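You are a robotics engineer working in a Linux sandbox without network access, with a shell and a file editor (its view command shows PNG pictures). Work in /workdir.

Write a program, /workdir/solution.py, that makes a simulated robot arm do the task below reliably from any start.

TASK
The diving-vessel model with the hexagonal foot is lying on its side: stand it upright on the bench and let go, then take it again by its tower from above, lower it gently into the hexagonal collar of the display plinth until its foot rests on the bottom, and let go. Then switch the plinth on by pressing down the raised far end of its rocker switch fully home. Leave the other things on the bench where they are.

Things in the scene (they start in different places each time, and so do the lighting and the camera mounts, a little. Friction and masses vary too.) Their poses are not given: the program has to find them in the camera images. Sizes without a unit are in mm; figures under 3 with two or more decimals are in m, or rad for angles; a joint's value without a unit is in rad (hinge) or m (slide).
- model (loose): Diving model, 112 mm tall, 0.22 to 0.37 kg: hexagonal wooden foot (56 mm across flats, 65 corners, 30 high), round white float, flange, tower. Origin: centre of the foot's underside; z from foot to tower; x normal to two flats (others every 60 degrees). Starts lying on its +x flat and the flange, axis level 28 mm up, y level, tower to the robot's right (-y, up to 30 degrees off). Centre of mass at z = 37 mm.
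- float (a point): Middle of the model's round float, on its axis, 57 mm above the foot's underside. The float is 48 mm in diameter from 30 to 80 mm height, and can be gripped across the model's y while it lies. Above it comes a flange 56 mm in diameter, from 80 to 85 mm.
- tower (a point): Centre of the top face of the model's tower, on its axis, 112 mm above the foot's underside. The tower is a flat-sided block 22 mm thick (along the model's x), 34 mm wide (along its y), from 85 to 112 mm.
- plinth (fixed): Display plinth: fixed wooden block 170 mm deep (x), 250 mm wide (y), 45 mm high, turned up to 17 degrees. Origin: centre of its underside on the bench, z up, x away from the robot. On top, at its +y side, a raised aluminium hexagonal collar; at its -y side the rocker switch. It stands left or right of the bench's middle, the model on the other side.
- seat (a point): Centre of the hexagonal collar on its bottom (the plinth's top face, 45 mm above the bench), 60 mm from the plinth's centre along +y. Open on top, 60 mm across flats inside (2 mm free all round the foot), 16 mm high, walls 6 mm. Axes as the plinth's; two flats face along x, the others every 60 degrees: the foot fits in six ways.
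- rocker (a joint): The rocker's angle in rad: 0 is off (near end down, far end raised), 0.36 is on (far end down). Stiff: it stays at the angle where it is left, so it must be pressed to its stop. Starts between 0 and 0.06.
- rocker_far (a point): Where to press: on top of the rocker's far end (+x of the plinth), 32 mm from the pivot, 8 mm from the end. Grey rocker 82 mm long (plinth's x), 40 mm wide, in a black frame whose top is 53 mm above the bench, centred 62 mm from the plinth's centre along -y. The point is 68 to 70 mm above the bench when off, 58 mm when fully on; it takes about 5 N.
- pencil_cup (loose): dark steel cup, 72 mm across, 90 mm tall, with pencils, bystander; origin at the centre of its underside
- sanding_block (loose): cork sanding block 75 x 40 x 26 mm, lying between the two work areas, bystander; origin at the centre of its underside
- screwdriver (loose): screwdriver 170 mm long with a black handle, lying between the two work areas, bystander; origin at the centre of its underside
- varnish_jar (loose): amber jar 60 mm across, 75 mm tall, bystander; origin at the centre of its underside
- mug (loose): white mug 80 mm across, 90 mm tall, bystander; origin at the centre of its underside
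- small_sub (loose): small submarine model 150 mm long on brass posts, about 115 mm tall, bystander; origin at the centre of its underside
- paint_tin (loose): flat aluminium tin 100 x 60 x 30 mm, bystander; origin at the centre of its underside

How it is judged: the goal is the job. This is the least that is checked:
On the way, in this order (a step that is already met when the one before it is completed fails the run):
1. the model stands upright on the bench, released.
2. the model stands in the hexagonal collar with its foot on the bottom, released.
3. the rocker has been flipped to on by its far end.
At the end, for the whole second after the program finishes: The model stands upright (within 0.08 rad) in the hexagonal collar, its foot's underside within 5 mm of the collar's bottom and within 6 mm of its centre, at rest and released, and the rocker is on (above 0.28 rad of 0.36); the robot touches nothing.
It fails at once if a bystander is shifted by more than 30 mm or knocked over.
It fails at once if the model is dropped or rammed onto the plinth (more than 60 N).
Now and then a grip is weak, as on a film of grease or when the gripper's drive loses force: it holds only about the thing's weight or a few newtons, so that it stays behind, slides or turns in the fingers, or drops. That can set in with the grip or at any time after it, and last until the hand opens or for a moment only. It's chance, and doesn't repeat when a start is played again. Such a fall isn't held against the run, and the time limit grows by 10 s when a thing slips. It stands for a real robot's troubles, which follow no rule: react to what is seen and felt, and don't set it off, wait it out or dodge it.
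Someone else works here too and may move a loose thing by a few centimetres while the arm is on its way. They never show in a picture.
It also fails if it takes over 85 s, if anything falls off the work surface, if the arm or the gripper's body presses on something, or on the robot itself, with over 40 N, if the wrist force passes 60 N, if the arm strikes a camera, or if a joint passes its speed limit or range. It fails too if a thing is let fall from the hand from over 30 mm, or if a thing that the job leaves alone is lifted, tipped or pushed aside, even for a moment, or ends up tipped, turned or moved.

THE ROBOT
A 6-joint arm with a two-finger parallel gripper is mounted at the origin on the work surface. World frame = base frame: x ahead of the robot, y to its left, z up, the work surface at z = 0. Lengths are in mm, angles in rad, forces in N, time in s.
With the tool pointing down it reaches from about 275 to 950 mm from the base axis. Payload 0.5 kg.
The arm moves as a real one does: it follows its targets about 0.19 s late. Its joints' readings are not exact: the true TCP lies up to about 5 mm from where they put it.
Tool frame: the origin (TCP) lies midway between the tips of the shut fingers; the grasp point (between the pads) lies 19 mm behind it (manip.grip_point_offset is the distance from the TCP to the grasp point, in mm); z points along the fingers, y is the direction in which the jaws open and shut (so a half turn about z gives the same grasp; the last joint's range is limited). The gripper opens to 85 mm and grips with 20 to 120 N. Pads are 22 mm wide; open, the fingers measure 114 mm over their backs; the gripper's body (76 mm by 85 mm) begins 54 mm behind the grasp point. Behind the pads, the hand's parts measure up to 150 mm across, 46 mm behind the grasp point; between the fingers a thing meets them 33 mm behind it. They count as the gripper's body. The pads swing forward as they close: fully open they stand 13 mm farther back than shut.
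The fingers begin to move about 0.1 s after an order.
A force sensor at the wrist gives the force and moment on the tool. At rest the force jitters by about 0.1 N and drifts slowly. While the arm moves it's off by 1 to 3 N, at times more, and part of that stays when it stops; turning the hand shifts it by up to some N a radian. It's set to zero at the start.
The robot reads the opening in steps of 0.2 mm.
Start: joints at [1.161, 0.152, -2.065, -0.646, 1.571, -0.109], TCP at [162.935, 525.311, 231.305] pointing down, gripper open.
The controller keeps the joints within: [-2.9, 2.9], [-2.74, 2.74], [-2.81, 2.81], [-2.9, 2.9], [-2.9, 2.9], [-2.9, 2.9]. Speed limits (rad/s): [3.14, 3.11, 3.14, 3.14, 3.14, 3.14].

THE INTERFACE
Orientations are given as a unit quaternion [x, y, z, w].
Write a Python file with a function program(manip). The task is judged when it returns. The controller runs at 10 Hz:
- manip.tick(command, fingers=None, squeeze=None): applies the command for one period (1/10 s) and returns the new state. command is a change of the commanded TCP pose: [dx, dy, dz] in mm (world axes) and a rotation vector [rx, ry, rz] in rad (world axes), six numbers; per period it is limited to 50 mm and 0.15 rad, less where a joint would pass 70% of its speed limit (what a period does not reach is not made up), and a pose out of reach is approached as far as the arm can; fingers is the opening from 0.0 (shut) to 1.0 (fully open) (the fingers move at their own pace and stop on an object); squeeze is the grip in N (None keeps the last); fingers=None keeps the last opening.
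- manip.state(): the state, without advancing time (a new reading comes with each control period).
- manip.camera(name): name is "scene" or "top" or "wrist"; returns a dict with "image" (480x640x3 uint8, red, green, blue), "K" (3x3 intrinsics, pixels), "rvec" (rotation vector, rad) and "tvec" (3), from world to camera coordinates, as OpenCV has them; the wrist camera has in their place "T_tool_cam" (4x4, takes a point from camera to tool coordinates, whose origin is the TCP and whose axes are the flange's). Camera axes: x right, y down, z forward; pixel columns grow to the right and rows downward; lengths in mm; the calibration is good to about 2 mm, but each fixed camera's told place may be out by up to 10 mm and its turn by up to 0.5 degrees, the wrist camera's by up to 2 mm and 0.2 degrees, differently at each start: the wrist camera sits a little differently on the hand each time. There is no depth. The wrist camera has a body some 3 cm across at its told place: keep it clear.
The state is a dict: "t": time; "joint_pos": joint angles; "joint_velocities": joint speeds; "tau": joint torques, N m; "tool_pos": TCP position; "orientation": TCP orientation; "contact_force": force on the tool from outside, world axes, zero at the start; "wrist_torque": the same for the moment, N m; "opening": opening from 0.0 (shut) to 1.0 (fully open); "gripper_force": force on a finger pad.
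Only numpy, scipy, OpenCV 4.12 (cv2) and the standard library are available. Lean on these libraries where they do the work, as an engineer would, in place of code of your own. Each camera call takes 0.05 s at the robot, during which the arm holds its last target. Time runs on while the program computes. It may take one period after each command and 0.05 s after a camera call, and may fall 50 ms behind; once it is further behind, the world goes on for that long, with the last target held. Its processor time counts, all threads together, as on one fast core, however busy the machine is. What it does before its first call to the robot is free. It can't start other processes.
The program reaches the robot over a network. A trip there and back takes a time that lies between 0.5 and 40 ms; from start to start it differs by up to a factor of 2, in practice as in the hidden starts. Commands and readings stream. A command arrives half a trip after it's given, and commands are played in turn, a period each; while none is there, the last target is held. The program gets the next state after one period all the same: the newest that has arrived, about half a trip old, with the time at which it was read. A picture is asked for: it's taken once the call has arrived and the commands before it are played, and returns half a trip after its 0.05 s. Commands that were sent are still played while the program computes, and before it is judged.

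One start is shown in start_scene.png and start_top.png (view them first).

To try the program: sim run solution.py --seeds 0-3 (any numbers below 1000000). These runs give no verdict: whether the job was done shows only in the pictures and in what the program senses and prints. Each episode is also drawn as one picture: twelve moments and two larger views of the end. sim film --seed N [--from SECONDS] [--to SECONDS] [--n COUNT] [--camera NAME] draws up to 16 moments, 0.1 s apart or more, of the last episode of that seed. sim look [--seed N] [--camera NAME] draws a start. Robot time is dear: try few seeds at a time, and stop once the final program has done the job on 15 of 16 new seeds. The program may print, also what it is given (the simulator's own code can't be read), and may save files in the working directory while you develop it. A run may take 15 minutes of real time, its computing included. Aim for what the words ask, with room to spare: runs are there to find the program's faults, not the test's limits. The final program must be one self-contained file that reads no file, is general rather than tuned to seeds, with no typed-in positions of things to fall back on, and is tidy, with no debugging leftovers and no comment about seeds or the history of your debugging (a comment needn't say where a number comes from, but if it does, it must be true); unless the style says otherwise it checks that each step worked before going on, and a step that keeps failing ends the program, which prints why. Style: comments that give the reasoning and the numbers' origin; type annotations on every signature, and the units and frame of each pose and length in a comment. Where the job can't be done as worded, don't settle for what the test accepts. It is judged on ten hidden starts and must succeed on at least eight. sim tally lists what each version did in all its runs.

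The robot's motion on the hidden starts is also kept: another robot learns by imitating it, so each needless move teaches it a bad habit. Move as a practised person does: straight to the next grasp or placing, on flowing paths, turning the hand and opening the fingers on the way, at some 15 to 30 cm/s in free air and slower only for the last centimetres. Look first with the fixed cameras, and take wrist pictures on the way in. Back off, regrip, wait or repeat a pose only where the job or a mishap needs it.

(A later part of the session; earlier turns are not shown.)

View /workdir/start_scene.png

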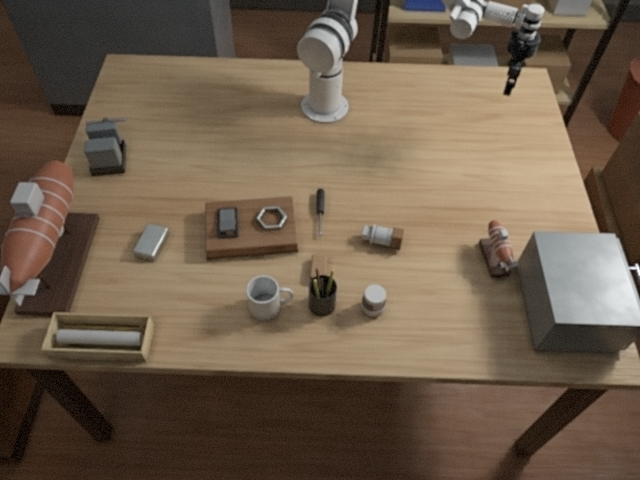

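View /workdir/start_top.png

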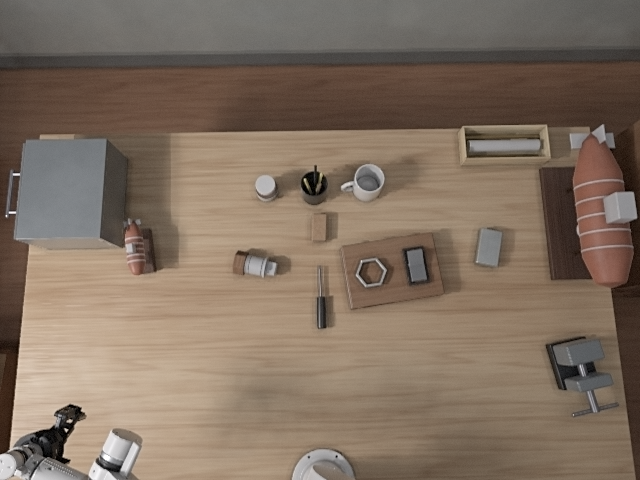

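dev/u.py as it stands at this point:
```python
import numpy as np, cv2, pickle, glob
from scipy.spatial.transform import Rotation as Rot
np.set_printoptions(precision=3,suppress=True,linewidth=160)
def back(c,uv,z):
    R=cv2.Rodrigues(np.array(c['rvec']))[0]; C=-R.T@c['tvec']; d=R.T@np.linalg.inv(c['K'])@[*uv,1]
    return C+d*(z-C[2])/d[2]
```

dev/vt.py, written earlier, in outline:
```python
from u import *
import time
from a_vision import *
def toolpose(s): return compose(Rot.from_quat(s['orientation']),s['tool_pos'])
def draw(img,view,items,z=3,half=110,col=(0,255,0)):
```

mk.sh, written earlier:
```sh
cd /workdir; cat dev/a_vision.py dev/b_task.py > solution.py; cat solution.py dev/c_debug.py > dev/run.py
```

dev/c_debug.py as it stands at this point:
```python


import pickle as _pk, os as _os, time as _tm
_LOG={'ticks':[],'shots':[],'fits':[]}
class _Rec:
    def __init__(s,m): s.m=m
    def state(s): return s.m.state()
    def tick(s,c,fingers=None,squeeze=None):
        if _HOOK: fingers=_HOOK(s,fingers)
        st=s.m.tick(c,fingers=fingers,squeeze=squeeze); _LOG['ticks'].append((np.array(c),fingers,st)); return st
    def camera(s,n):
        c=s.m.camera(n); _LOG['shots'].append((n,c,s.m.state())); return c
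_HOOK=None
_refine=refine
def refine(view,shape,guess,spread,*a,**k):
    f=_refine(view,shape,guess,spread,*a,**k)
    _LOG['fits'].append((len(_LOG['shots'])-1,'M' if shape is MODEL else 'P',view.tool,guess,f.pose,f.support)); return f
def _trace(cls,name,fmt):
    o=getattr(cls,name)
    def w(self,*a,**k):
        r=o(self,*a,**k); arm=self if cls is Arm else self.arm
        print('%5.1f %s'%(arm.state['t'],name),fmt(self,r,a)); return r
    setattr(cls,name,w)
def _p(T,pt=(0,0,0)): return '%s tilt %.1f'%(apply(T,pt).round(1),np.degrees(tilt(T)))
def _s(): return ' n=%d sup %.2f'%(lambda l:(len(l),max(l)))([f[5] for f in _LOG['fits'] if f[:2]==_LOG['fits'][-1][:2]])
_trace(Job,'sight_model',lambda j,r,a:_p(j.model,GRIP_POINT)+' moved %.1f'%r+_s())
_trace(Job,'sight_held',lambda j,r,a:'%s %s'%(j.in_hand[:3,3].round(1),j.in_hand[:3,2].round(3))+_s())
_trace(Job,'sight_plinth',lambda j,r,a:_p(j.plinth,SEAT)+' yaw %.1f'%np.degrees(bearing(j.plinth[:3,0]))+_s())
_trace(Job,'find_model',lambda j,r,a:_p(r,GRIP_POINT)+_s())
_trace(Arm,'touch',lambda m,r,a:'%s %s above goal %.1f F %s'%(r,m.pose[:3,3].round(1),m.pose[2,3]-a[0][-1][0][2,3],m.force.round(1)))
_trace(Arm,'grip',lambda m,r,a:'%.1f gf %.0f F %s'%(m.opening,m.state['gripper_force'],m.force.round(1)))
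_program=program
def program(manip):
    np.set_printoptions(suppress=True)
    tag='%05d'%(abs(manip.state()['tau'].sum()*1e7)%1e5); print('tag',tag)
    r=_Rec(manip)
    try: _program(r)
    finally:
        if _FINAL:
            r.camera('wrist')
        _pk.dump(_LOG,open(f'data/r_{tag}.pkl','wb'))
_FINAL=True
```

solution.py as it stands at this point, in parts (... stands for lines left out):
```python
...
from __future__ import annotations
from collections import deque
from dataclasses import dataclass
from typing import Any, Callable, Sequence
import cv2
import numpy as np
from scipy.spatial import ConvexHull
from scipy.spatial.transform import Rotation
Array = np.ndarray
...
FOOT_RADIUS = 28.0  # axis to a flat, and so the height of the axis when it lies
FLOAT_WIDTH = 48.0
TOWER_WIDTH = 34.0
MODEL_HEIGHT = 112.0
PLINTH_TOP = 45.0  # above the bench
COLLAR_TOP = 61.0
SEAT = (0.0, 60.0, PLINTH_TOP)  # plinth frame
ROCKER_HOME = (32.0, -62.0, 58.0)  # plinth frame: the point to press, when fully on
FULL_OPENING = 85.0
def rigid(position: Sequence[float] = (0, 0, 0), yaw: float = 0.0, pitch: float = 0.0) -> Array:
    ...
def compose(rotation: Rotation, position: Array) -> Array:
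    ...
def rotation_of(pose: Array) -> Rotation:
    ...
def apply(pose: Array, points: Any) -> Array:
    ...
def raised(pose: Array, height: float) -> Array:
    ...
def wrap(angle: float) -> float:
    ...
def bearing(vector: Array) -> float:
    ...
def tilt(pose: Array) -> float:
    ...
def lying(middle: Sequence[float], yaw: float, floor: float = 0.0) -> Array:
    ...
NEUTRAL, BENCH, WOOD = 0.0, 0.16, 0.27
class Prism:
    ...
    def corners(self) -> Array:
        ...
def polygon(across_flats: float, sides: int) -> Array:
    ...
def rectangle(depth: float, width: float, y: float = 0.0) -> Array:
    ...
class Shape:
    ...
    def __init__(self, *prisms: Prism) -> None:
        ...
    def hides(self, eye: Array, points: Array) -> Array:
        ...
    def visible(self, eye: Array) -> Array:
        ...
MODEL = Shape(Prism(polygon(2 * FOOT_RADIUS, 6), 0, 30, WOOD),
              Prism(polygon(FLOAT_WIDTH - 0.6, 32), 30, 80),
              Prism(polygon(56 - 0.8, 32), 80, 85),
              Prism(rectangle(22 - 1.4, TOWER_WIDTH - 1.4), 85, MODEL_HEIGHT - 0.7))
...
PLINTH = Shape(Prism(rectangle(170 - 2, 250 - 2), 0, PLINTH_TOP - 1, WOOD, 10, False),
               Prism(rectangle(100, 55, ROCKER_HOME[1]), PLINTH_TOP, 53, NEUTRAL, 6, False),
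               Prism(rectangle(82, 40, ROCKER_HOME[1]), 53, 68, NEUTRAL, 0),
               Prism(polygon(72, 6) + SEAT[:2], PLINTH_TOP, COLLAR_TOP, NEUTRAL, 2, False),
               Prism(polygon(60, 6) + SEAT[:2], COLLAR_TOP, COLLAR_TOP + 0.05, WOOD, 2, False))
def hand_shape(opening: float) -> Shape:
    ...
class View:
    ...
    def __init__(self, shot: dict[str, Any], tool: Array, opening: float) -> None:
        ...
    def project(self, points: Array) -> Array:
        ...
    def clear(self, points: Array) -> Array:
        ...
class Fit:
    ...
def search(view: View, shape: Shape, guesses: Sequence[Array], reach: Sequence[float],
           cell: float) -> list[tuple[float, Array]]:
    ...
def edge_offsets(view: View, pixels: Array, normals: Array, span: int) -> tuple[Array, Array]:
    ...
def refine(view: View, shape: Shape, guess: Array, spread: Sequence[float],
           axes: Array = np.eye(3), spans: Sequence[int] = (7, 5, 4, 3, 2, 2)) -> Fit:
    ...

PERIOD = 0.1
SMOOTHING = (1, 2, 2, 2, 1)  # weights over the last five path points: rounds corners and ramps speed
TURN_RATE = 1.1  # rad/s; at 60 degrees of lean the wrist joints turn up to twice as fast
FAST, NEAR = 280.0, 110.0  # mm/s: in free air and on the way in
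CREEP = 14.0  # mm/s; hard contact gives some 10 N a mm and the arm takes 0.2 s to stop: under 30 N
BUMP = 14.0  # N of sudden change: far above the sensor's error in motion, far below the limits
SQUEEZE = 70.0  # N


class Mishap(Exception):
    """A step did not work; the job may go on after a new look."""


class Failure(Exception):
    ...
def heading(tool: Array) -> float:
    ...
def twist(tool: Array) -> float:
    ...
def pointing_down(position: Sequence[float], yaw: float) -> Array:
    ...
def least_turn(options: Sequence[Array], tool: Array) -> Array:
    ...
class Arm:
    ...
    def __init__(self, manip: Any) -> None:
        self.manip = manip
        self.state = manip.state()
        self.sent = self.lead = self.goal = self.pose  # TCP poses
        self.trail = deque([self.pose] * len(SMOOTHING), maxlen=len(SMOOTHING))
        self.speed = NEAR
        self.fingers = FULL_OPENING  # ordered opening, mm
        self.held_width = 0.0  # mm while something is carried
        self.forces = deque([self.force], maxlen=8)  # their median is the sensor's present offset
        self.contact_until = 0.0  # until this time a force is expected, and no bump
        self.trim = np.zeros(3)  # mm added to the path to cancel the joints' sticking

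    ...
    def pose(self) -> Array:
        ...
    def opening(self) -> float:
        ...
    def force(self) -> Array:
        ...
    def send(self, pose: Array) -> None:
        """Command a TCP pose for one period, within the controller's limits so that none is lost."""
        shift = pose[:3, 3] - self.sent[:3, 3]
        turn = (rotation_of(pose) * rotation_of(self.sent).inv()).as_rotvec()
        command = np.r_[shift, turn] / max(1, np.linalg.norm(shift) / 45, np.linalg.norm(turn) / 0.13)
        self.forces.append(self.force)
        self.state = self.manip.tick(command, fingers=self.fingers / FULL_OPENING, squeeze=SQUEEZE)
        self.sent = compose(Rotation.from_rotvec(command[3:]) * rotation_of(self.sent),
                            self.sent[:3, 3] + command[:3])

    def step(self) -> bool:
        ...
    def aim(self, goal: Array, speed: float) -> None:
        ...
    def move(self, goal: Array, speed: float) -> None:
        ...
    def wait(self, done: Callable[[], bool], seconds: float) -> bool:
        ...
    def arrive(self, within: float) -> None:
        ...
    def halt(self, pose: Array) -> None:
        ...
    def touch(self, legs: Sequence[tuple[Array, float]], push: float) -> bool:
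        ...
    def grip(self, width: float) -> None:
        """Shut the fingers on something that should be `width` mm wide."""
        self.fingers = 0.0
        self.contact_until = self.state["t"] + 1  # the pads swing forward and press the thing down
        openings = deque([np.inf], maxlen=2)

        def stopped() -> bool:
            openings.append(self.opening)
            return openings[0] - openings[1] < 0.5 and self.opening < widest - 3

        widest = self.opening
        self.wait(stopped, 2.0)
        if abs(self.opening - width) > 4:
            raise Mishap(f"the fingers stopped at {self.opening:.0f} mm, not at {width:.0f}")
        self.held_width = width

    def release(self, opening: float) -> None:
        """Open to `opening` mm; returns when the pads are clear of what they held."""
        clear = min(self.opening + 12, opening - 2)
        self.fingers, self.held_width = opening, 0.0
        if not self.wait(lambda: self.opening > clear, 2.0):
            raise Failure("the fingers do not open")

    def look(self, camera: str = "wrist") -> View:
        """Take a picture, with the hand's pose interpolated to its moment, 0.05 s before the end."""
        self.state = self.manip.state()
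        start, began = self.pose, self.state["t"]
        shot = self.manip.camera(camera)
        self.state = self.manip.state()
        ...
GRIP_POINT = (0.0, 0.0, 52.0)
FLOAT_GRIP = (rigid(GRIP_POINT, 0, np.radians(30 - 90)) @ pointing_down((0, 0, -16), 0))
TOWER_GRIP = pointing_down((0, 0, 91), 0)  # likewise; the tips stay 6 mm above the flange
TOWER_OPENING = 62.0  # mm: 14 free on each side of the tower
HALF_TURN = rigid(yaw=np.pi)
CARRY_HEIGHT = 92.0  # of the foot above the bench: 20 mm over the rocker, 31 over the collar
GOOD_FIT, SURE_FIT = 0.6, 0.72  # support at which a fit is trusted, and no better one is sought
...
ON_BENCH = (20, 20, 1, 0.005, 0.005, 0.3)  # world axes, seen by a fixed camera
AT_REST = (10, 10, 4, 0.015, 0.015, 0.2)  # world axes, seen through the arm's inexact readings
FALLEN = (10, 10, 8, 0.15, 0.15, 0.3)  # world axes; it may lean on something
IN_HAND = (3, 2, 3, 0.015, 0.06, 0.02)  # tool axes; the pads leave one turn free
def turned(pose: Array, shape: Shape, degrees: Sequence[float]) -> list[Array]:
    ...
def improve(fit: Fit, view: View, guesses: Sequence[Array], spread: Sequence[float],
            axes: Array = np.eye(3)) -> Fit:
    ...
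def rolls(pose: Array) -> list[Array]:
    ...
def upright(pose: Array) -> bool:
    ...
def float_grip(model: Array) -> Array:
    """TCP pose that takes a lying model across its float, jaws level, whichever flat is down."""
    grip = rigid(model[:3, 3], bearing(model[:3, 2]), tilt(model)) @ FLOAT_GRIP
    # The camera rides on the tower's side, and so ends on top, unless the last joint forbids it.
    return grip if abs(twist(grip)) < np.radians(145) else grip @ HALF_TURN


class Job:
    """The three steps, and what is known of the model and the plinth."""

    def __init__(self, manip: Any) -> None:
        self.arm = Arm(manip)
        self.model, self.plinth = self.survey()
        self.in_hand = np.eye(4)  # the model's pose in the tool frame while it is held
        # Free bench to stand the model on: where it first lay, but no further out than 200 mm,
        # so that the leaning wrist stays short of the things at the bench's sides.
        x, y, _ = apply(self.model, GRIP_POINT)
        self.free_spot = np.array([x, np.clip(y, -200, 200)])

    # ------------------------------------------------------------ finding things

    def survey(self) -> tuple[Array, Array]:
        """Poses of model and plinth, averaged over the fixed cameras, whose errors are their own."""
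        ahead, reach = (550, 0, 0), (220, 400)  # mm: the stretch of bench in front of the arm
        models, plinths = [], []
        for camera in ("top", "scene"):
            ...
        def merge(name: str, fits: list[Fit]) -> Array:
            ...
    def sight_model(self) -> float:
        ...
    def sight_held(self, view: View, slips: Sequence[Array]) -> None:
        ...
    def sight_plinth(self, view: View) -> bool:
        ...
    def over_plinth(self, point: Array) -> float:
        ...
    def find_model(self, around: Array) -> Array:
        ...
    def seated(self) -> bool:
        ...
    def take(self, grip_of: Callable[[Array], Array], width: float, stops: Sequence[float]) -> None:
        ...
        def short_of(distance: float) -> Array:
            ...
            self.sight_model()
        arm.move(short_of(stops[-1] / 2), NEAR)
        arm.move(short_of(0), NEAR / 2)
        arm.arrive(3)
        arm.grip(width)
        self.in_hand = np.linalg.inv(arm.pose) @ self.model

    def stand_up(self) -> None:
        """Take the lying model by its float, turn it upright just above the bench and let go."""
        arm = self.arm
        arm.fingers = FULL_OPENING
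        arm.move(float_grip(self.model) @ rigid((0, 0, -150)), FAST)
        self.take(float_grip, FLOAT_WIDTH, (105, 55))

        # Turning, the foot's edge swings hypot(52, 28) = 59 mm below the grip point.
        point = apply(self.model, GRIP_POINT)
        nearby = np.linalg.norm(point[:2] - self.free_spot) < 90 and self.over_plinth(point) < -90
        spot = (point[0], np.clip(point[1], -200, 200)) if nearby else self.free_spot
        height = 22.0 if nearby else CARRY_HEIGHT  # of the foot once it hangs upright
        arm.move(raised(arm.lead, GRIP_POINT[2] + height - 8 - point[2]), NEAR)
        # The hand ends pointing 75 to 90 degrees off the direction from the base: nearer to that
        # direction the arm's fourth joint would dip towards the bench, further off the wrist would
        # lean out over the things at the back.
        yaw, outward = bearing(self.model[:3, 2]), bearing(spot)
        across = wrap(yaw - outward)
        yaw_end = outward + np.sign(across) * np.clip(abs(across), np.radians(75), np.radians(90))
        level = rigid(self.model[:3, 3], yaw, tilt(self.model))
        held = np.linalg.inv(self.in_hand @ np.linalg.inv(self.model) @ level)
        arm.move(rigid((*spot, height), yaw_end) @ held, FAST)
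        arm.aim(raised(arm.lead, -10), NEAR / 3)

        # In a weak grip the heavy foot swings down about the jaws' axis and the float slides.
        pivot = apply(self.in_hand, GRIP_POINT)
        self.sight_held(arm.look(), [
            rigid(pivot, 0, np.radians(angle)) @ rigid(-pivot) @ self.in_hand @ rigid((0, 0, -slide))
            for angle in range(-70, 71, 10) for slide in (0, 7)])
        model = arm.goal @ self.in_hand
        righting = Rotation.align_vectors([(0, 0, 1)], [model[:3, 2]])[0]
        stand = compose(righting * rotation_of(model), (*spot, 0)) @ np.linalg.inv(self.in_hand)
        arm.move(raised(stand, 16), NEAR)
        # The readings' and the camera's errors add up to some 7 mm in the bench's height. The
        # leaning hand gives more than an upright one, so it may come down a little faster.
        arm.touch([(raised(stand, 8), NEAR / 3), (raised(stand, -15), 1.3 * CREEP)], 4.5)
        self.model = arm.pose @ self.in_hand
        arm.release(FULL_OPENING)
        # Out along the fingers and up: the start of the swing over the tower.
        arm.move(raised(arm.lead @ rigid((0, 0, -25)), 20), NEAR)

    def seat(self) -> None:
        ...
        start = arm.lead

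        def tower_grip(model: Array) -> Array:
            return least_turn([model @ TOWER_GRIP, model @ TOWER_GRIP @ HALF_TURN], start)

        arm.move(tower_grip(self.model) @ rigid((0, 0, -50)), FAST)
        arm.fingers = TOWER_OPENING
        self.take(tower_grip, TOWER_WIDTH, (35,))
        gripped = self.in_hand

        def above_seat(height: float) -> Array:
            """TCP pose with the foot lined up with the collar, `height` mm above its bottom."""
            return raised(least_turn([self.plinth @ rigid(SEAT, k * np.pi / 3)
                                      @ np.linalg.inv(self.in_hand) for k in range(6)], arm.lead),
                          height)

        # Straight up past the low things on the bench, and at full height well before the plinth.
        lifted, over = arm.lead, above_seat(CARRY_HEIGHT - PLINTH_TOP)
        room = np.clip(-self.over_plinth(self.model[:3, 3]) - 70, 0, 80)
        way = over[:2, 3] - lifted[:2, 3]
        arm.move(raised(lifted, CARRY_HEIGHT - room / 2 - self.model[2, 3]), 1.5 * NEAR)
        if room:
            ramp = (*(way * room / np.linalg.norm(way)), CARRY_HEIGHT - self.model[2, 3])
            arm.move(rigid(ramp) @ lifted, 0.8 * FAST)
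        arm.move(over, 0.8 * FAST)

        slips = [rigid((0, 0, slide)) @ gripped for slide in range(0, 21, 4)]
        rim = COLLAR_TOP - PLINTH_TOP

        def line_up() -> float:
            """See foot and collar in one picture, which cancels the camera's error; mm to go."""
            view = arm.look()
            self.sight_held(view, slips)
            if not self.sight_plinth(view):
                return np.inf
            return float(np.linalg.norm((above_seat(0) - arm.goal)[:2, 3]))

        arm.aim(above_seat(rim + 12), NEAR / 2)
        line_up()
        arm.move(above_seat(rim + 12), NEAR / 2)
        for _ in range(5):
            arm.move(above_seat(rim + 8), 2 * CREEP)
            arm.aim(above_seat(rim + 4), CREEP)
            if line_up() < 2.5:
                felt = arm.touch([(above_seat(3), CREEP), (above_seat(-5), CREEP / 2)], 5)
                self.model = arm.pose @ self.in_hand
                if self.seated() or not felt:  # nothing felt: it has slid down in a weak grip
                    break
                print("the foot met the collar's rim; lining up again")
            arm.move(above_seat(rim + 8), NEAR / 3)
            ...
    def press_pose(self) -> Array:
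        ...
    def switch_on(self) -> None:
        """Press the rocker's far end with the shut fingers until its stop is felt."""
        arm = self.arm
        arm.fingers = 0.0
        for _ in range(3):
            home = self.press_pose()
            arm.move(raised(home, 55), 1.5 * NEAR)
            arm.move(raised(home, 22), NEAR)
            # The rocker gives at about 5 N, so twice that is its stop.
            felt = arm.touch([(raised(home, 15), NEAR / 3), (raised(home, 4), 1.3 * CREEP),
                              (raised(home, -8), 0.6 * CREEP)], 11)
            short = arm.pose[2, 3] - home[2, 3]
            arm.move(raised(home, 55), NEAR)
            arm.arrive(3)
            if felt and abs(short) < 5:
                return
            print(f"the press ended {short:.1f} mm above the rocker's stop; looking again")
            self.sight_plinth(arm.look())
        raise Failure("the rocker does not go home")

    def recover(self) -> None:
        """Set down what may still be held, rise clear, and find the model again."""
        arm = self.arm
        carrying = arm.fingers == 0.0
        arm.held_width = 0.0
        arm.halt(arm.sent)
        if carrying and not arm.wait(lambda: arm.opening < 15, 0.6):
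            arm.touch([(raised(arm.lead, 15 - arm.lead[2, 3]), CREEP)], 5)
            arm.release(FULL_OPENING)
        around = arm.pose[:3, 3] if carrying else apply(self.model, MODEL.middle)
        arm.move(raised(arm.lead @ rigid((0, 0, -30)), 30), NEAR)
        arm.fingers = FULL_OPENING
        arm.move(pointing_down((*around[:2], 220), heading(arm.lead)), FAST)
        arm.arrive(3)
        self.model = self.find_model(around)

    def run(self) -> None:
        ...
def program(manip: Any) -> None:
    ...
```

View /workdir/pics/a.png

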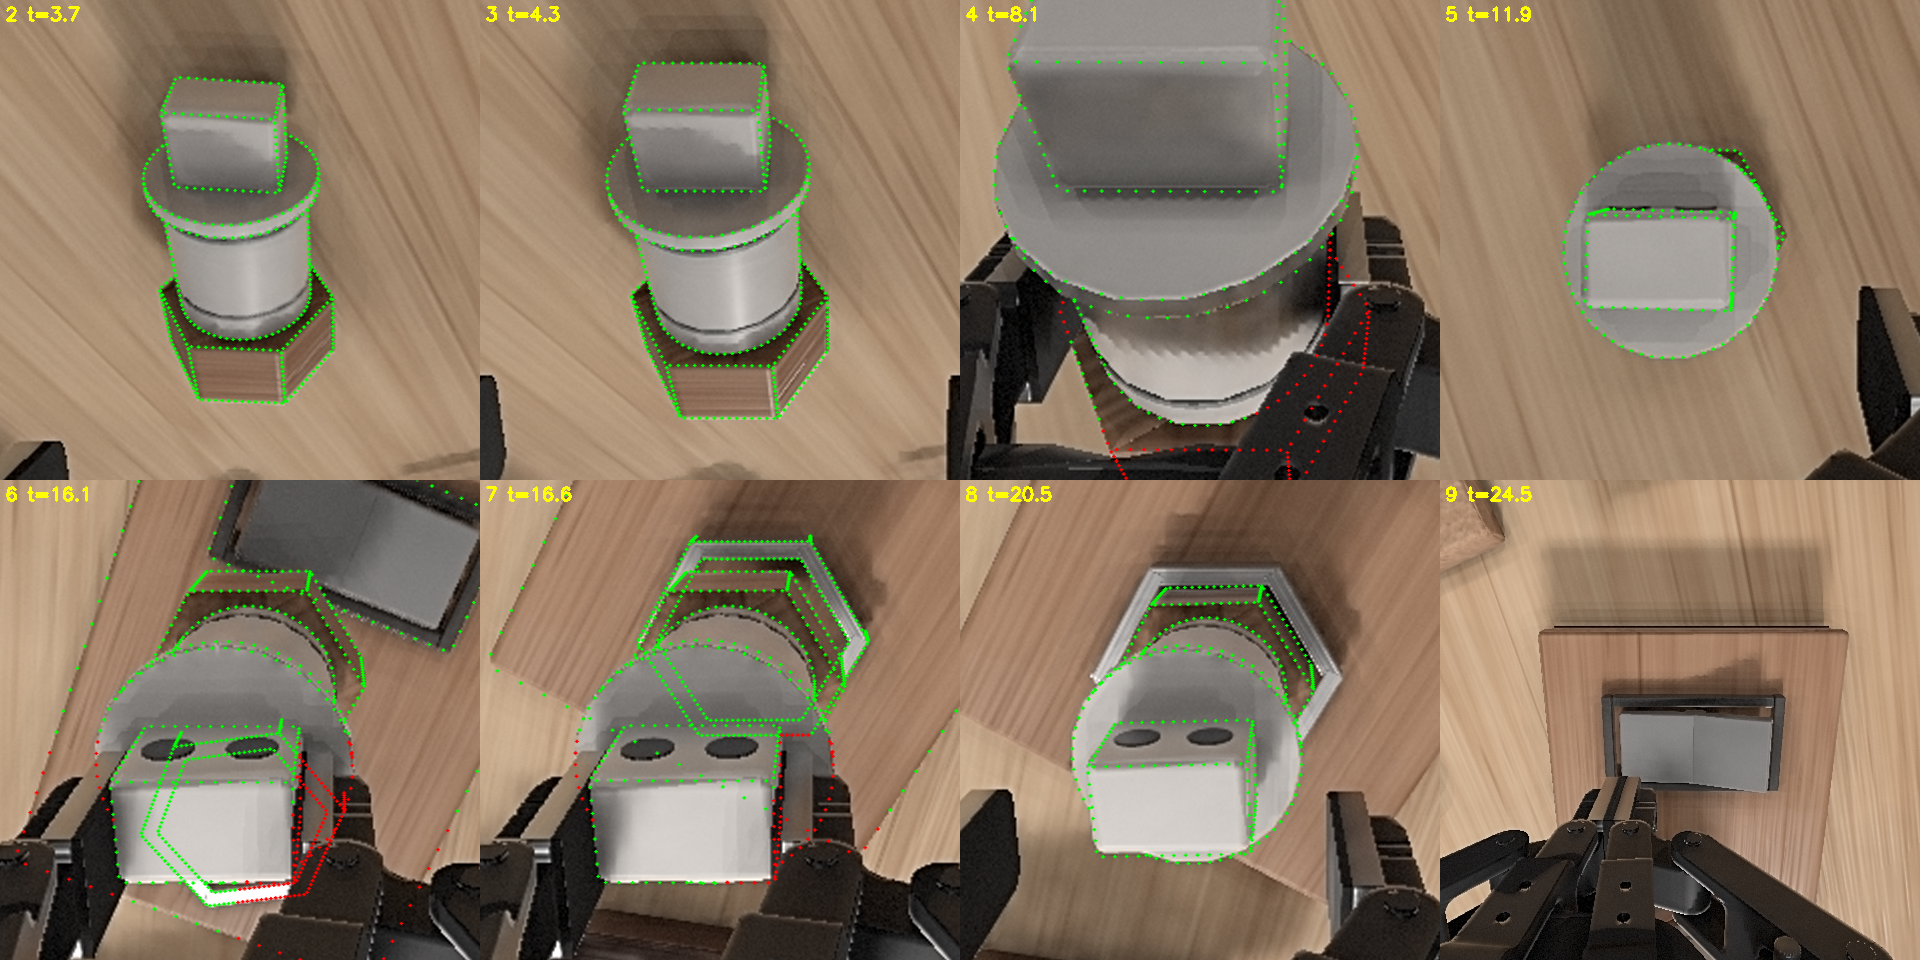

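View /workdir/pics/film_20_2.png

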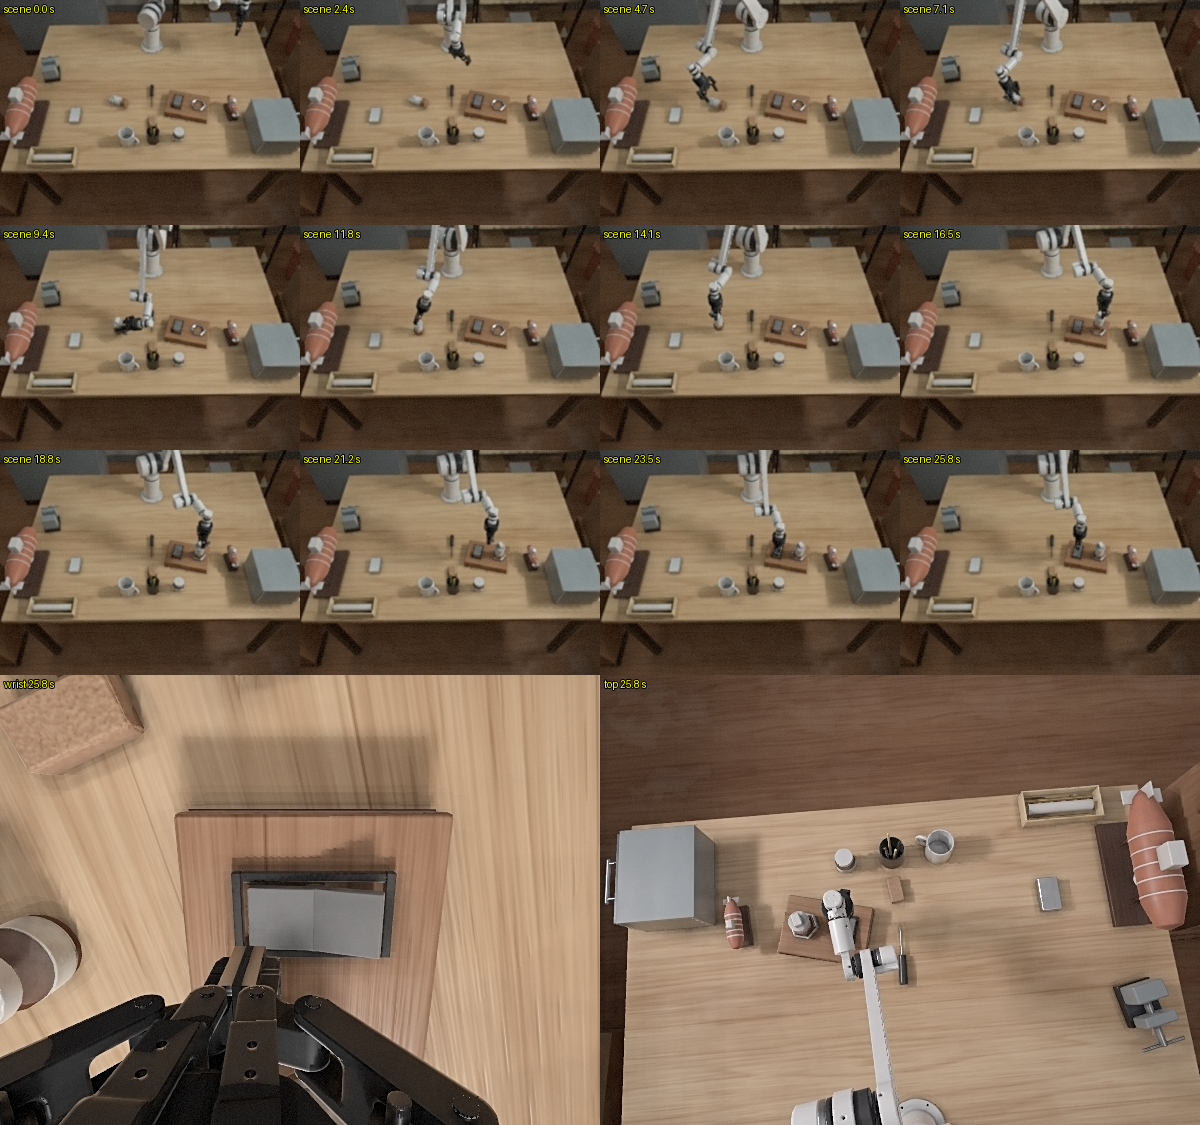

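```bash
cd /workdir; cat > dev/ed.py <<'E'
class Ed:
    def __init__(s,p): s.p=p; s.t=open(p).read()
    def rep(s,x,y):
        assert s.t.count(x)==1,(s.t.count(x),x); s.t=s.t.replace(x,y)
    def between(s,x,y,new):
        assert s.t.count(x)==1,(s.t.count(x),x)
        a=s.t.index(x); b=s.t.index(y,a); s.t=s.t[:a]+new+s.t[b:]
    def save(s): open(s.p,'w').write(s.t)
E
cd dev; python3 - <<'E'
from ed import Ed
e=Ed('b_task.py')
e.rep("        self.forces.append(self.force)\n","        if self.state[\"t\"] > self.contact_until:\n            self.forces.append(self.force)\n")
e.rep("# their median is the sensor's present offset","# in free air; the median is the sensor's offset")
e.rep("SQUEEZE = 70.0  # N","SQUEEZE = 60.0  # N")
e.rep("""        self.held_width = width

""","""        self.held_width = width
        self.contact_until = self.state["t"] + 0.7

    def lift(self, height: float, speed: float) -> bool:
        \"\"\"Raise what was just gripped; False, back where it was, if the grip fades at once.\"\"\"
        start = self.lead
        self.aim(raised(start, height), speed)
        while True:
            if self.state["gripper_force"] < SQUEEZE / 2 and self.sent[2, 3] - start[2, 3] < 12:
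                self.halt(start)
                return False
            if self.step():
                return True

""")
e.between("    def take(","    def stand_up(",'''    def take(self, grip_of: Callable[[Array], Array], width: float, stops: Sequence[float],
             lift: float) -> None:
        """Close in along the fingers' axis, grip `width` mm and start a lift of `lift` mm.

        `grip_of` gives the TCP's pose for a pose of the model. A picture is taken as the lead
        passes each of `stops` (mm short of the grip), since the model may be moved meanwhile.
        """
        arm = self.arm
        opening = arm.fingers

        def short_of(distance: float) -> Array:
            return grip_of(self.model) @ rigid((0, 0, -distance))

        for stop in stops:
            arm.move(short_of(stop), NEAR)
            arm.aim(short_of(0), NEAR / 2)
            moved = self.sight_model()
        if moved > 10:  # at the last moment: line up anew before the fingers come alongside
            arm.move(short_of(stops[-1] + 10), NEAR)
            arm.arrive(4)
            self.sight_model()
        arm.move(short_of(stops[-1] / 2), NEAR)
        for _ in range(3):
            arm.move(short_of(0), NEAR / 2)
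            arm.arrive(3)
            arm.grip(width)
            self.in_hand = np.linalg.inv(arm.pose) @ self.model
            if arm.lift(lift, 1.3 * NEAR):
                return
            print(f"{arm.state['t']:.1f} s: the grip is weak; gripping again")
            arm.release(opening)
            self.sight_model()
        raise Mishap("the grip stays weak")

''')
e.between("        self.take(float_grip, FLOAT","        # The hand ends",'''        floor = apply(self.model, GRIP_POINT)[2] - FOOT_RADIUS
        aside = np.linalg.norm(apply(self.model, GRIP_POINT)[:2] - self.free_spot)
        nearby = aside < 110 and self.over_plinth(apply(self.model, GRIP_POINT)) < -90
        # Height of the foot once it hangs upright. On the way its edge swings to hypot(52, 28)
        # = 59 mm below the grip point, so most of the rise comes before the turn.
        height = 22.0 if nearby else CARRY_HEIGHT
        self.take(float_grip, FLOAT_WIDTH, (105, 55),
                  GRIP_POINT[2] + height - 8 - FOOT_RADIUS - floor)

        spot = clear_spot(self.model) if nearby else self.free_spot
''')
e.between("        # Free bench to stand the model on","\n    # ------------------------------------------------------------ finding","        self.free_spot = clear_spot(self.model)  # for when it has fallen somewhere less free\n")
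e.rep("class Job:",'''def clear_spot(model: Array) -> Array:
    """World x, y to stand a lying model on: where it is, but the leaning hand and wrist, some
    250 mm long, must stay short of the things along the bench's back and sides."""
    return np.clip(apply(model, GRIP_POINT)[:2], (400, -200), (580, 200))


class Job:''')
e.between("        # The readings' and the camera's errors add","        self.model = arm.pose @ self.in_hand\n        arm.release(FULL",'''        # The readings' and the camera's errors put the bench up to some 7 mm from where it is felt.
        arm.touch([(raised(stand, 5), NEAR / 3), (raised(stand, -15), CREEP)], 4.5)
''')
e.rep("""        self.take(tower_grip, TOWER_WIDTH, (35,))
""","""        # Straight up past the low things on the bench, and at full height well before the plinth.
        ramp = np.clip(-self.over_plinth(self.model[:3, 3]) - 70, 0, 80)
        self.take(tower_grip, TOWER_WIDTH, (35,), CARRY_HEIGHT - ramp / 2 - self.model[2, 3])
""")
e.between("        # Straight up past the low things on the bench, and at full height well before the plinth.\n        lifted","        arm.move(over, 0.8",'''        over = above_seat(CARRY_HEIGHT - PLINTH_TOP)
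        if ramp:
            way = (over - arm.lead)[:2, 3]
            arm.move(rigid((*(way * ramp / np.linalg.norm(way)), ramp / 2)) @ arm.lead, 0.8 * FAST)
''')
e.between("        arm.aim(above_seat(rim + 12)","            if line_up() < 2.5",'''        arm.aim(above_seat(rim + 10), NEAR / 2)
        line_up()
        arm.move(above_seat(rim + 10), NEAR / 2)
        for _ in range(5):
            arm.move(above_seat(rim + 4), 1.5 * CREEP)
            arm.aim(above_seat(rim), CREEP)
''')
e.rep("            arm.move(above_seat(rim + 8), NEAR / 3)","            arm.move(above_seat(rim + 10), NEAR / 3)")
e.rep("abs(short) < 5","abs(short) < 4.5")
e.rep("15 - arm.lead[2, 3]","8 - arm.lead[2, 3]")
e.rep("(*around[:2], 220)","(*around[:2], 200)")
e.save()
E
cd ..; sh dev/mk.sh; cat > dev/end.py <<'E'
# offset of the model in the collar (picture after release) and the rocker's angle (last picture)
import sys; sys.path.insert(0,'/workdir')
from u import *
import vt
from solution import *
ims=[]
for tag in sys.argv[1:]:
    L=pickle.load(open(f'data/r_{tag}.pkl','rb'))
    m=[f for f in L['fits'] if f[1]=='M']; i=m[-1][0]; m=max([f for f in m if f[0]==i],key=lambda f:f[5])
    p=[f for f in L['fits'] if f[1]=='P'][-1]
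    n,c,s=L['shots'][i]; v=View(c,m[2],s['opening']*85); v.blockers.append((MODEL,m[4]))
    P=refine(v,PLINTH,p[4],AT_REST); rel=np.linalg.inv(P.pose)@m[4]
    ts=[s for c_,f,s in L['ticks']]
    print(tag,'offset',(rel[:3,3]-SEAT).round(1),'yaw %.1f'%((np.degrees(bearing(rel[:3,0]))+30)%60-30),'tilt %.1f'%np.degrees(tilt(rel)),'sup %.2f'%P.support, 'q5',np.ptp([t['joint_pos'][4] for t in ts]).round(2),'q6max',np.abs([t['joint_pos'][5] for t in ts]).max().round(2))
    ims+=[cv2.resize(c['image'][110:400,150:440],(240,240)),cv2.resize(L['shots'][-1][1]['image'][130:400,210:480],(240,240))]
vt.sheet(ims,8)
E
sim run dev/run.py --seeds 4-9 | grep -v drawn
```

```text
seed 4: ran (25.29 s, 0.1 s of it while the program computed)
  peaks (forces smoothed over 0.04 s; joint_speed as a share of its limit): {'wrist_N': 20.98, 'joint_speed': 0.36}
  printed:
    tag 62598
      4.0 sight_model [ 530.1 -234.1   24.5] tilt 90.2 moved 14.3 n=2 sup 0.87
      4.7 sight_model [ 530.  -234.2   23.9] tilt 90.3 moved 0.8 n=1 sup 0.84
      6.4 grip 46.2 gf 61 F [1.4 0.7 4. ]
      8.2 sight_held [-44.4   0.3  11.1] [ 0.87  -0.002 -0.493] n=1 sup 0.78
     10.0 touch True [ 527.4 -212.4   37.9] above goal 8.7 F [-3.   5.5 11. ]
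     12.0 sight_model [ 533.5 -198.8   45.2] tilt 0.9 moved 3.3 n=1 sup 0.89
     13.4 grip 32.7 gf 63 F [-0.6  3.8 11.6]
     16.2 sight_held [-0.8  1.  90.8] [ 0.009 -0.006 -1.   ] n=1 sup 0.77
     16.2 sight_plinth [612.6 280.7  40.6] tilt 0.4 yaw -14.3 n=2 sup 0.99
     17.0 sight_held [-0.9  1.1 91.1] [ 0.013 -0.008 -1.   ] n=1 sup 0.79
     17.0 sight_plinth [612.5 280.6  38.9] tilt 0.3 yaw -14.3 n=2 sup 0.92
     19.3 touch True [612.9 281.8 130. ] above goal 4.9 F [-2.1  2.1  7.6]
     20.4 sight_model [612.8 281.7  91.2] tilt 0.2 moved 0.6 n=1 sup 0.76
     22.9 touch True [614.2 153.8  54.7] above goal 11.5 F [-5.2 -0.3 18.7]
    done: the model is in the collar and the rocker is on
seed 5: ran (25.15 s, 0.33 s of it while the program computed)
  peaks (forces smoothed over 0.04 s; joint_speed as a share of its limit): {'wrist_N': 26.13, 'joint_speed': 0.33}
  printed:
    tag 40597
      3.8 sight_model [567.1 190.5  24.8] tilt 90.0 moved 9.3 n=1 sup 0.86
      4.5 sight_model [567.4 189.9  24.4] tilt 90.0 moved 0.9 n=1 sup 0.83
      6.3 grip 46.2 gf 61 F [-1.3 -4.7  1.3]
      8.3 sight_held [-44.    0.2  12.3] [ 0.868  0.005 -0.496] n=31 sup 0.68
     10.4 touch True [573.1 179.8  38.8] above goal 9.6 F [-7.9 -0.2 15.1]
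     12.4 sight_model [569.3 192.4  47. ] tilt 0.4 moved 2.6 n=1 sup 0.82
     13.8 grip 32.7 gf 64 F [-0.4 -3.   7.1]
     15.9 sight_held [-0.6  1.  92.6] [ 0.005 -0.002 -1.   ] n=1 sup 0.78
     15.9 sight_plinth [ 503.  -125.2   40.5] tilt 0.5 yaw -7.5 n=2 sup 1.00
     16.8 sight_held [-0.5  1.2 92.8] [ 0.003 -0.005 -1.   ] n=1 sup 0.74
     16.8 sight_plinth [ 503.  -125.1   40.3] tilt 0.5 yaw -7.5 n=2 sup 0.98
     19.0 touch True [ 504.6 -127.2  132.9] above goal 4.9 F [-3.3 -2.3  5.2]
     20.1 sight_model [ 504.2 -126.3   91.8] tilt 1.0 moved 1.2 n=1 sup 0.73
     22.8 touch True [ 518.6 -250.7   55. ] above goal 10.3 F [-7.5  1.8 23.2]
    done: the model is in the collar and the rocker is on
seed 6: ran (25.72 s, 0.23 s of it while the program computed)
  peaks (forces smoothed over 0.04 s; joint_speed as a share of its limit): {'wrist_N': 22.4, 'joint_speed': 0.36}
  printed:
    tag 51976
      4.0 sight_model [ 571.9 -214.3   25.9] tilt 89.9 moved 3.8 n=1 sup 0.84
      4.6 sight_model [ 571.3 -213.6   25.5] tilt 90.1 moved 1.1 n=1 sup 0.82
      6.4 grip 46.2 gf 61 F [-4.9 -4.9  5.6]
      8.2 sight_held [-44.5   0.6  10.5] [ 0.868  0.001 -0.496] n=31 sup 0.69
     10.2 touch True [ 570.6 -213.5   38.3] above goal 9.5 F [-6.9  1.  14.2]
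     12.2 sight_model [ 573.8 -200.    48.2] tilt 1.2 moved 2.9 n=1 sup 0.85
     13.6 grip 32.5 gf 64 F [-3.9 -2.9  9. ]
     16.3 sight_held [-0.8  1.5 91.8] [ 0.015 -0.005 -1.   ] n=1 sup 0.79
     16.3 sight_plinth [580.9 275.5  41.5] tilt 0.8 yaw -4.1 n=2 sup 0.93
     17.1 sight_held [-0.8  1.7 91.9] [ 0.015 -0.008 -1.   ] n=1 sup 0.82
     17.1 sight_plinth [581.1 274.1  42.2] tilt 0.6 yaw -4.2 n=2 sup 0.96
     19.4 touch True [583.  273.5 133.4] above goal 4.3 F [-4.2 -4.2  7.6]
     20.5 sight_model [582.7 272.9  94.6] tilt 0.1 moved 1.3 n=1 sup 0.75
     23.3 touch True [604.4 149.7  54.8] above goal 8.9 F [-8.2 -9.4 20.7]
    done: the model is in the collar and the rocker is on
seed 7: ran (25.71 s)
  peaks (forces smoothed over 0.04 s; joint_speed as a share of its limit): {'wrist_N': 25.81, 'joint_speed': 0.37}
  printed:
    tag 85269
      3.9 sight_model [ 551.7 -204.    26.4] tilt 90.3 moved 7.6 n=2 sup 0.82
      4.5 sight_model [ 551.6 -204.8   26.2] tilt 90.7 moved 1.0 n=1 sup 0.81
      6.3 grip 46.2 gf 61 F [-6.1 -3.3  8.9]
      8.2 sight_held [-44.5  -0.4  12.5] [ 0.865 -0.002 -0.501] n=1 sup 0.75
     10.0 touch True [ 550.4 -212.1   38.9] above goal 9.1 F [-7.1  3.9 10.2]
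     11.9 sight_model [ 553.1 -199.6   46.7] tilt 1.1 moved 1.9 n=1 sup 0.84
     13.4 grip 33.2 gf 59 F [-5.6 -0.3  7.6]
     16.2 sight_held [-1.4  1.  91.3] [ 0.019 -0.014 -1.   ] n=1 sup 0.82
     16.2 sight_plinth [551.1 300.2  42.3] tilt 0.4 yaw 12.0 n=2 sup 0.94
     17.1 sight_held [-1.2  1.3 91.4] [ 0.016 -0.017 -1.   ] n=1 sup 0.79
     17.1 sight_plinth [550.8 300.3  41. ] tilt 0.4 yaw 12.0 n=2 sup 0.96
     19.5 touch True [551.  301.1 132.1] above goal 4.7 F [-6.4 -4.4  8.7]
     20.6 sight_model [551.5 301.6  93.6] tilt 0.6 moved 1.1 n=1 sup 0.77
     23.3 touch True [607.3 187.   54.7] above goal 9.6 F [-10.6  -8.2  22. ]
    done: the model is in the collar and the rocker is on
seed 8: ran (25.97 s)
  peaks (forces smoothed over 0.04 s; joint_speed as a share of its limit): {'wrist_N': 23.03, 'joint_speed': 0.36}; upsets: ['model was moved 16 mm at 3.1 s']
  printed:
    tag 36215
      4.0 sight_model [ 573.3 -222.4   25.4] tilt 90.0 moved 21.7 n=2 sup 0.88
      4.7 sight_model [ 573.1 -221.3   24.4] tilt 90.1 moved 1.6 n=1 sup 0.89
      6.5 grip 46.2 gf 62 F [-0.8  2.9  8.1]
      8.4 sight_held [-43.9  -0.6   9.9] [ 0.868  0.    -0.497] n=1 sup 0.75
     10.3 touch True [ 571.8 -214.    36.9] above goal 9.0 F [-2.8  6.1 10. ]
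     12.2 sight_model [ 575.6 -199.2   47.1] tilt 0.8 moved 2.9 n=1 sup 0.81
     13.8 grip 32.7 gf 62 F [3.  4.8 1.4]
     16.6 sight_held [-0.7  1.2 91.8] [ 0.011 -0.015 -1.   ] n=1 sup 0.79
     16.6 sight_plinth [556.5 306.8  42.6] tilt 0.4 yaw 9.9 n=2 sup 0.97
     17.5 sight_held [-0.4  1.3 92.3] [ 0.006 -0.018 -1.   ] n=1 sup 0.79
     17.5 sight_plinth [555.9 306.3  41. ] tilt 0.6 yaw 9.8 n=2 sup 0.91
     19.9 touch True [557.  305.4 132.5] above goal 4.3 F [-3.1  2.4  7.5]
     21.0 sight_model [557.3 305.8  93.1] tilt 0.3 moved 0.9 n=2 sup 0.73
     23.6 touch True [608.5 190.8  54.7] above goal 10.0 F [-7.1  2.6 20.8]
    done: the model is in the collar and the rocker is on
seed 9: ran (25.07 s, 0.13 s of it while the program computed)
  peaks (forces smoothed over 0.04 s; joint_speed as a share of its limit): {'wrist_N': 29.14, 'joint_speed': 0.37}; upsets: ['model was moved 22 mm at 2.1 s']
  printed:
    tag 43199
      3.0 sight_model [595.6 152.6  23.9] tilt 89.7 moved 27.8 n=2 sup 0.84
      3.7 sight_model [595.  152.1  24.4] tilt 90.4 moved 1.2 n=1 sup 0.82
      5.5 grip 46.2 gf 61 F [-5.8 -5.4 10.5]
      7.4 sight_held [-44.4   0.5  11.3] [ 0.863  0.005 -0.506] n=31 sup 0.69
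      9.3 touch True [586.8 140.8  38.1] above goal 9.1 F [-8.3 -0.7  9.6]
     11.2 sight_model [581.1 154.3  48.3] tilt 0.3 moved 3.5 n=1 sup 0.87
     12.6 grip 32.5 gf 64 F [-4.6 -0.9  6.4]
     14.3 sight_held [ 0.1  1.3 93.2] [-0.004 -0.003 -1.   ] n=1 sup 0.77
     14.3 sight_plinth [543.2 -79.3  42.3] tilt 0.1 yaw 8.5 n=2 sup 0.91
     15.1 sight_held [ 0.2  1.3 93.7] [-0.007 -0.004 -1.   ] n=3 sup 0.74
     15.1 sight_plinth [545.2 -76.6  41.2] tilt 0.3 yaw 9.4 n=2 sup 0.95
     16.5 sight_held [ 0.2  1.3 93.2] [-0.005 -0.003 -1.   ] n=1 sup 0.72
     16.5 sight_plinth [545.2 -76.6  41.4] tilt 0.4 yaw 9.4 n=2 sup 0.96
     18.8 touch True [547.7 -77.9 134.3] above goal 4.7 F [-7.5  2.4  9.1]
     19.9 sight_model [547.3 -77.4  94.3] tilt 0.4 moved 1.4 n=1 sup 0.74
     22.7 touch True [ 595.9 -192.1   54.6] above goal 8.8 F [-13.4   4.5  25.9]
    done: the model is in the collar and the rocker is on
6 run
```

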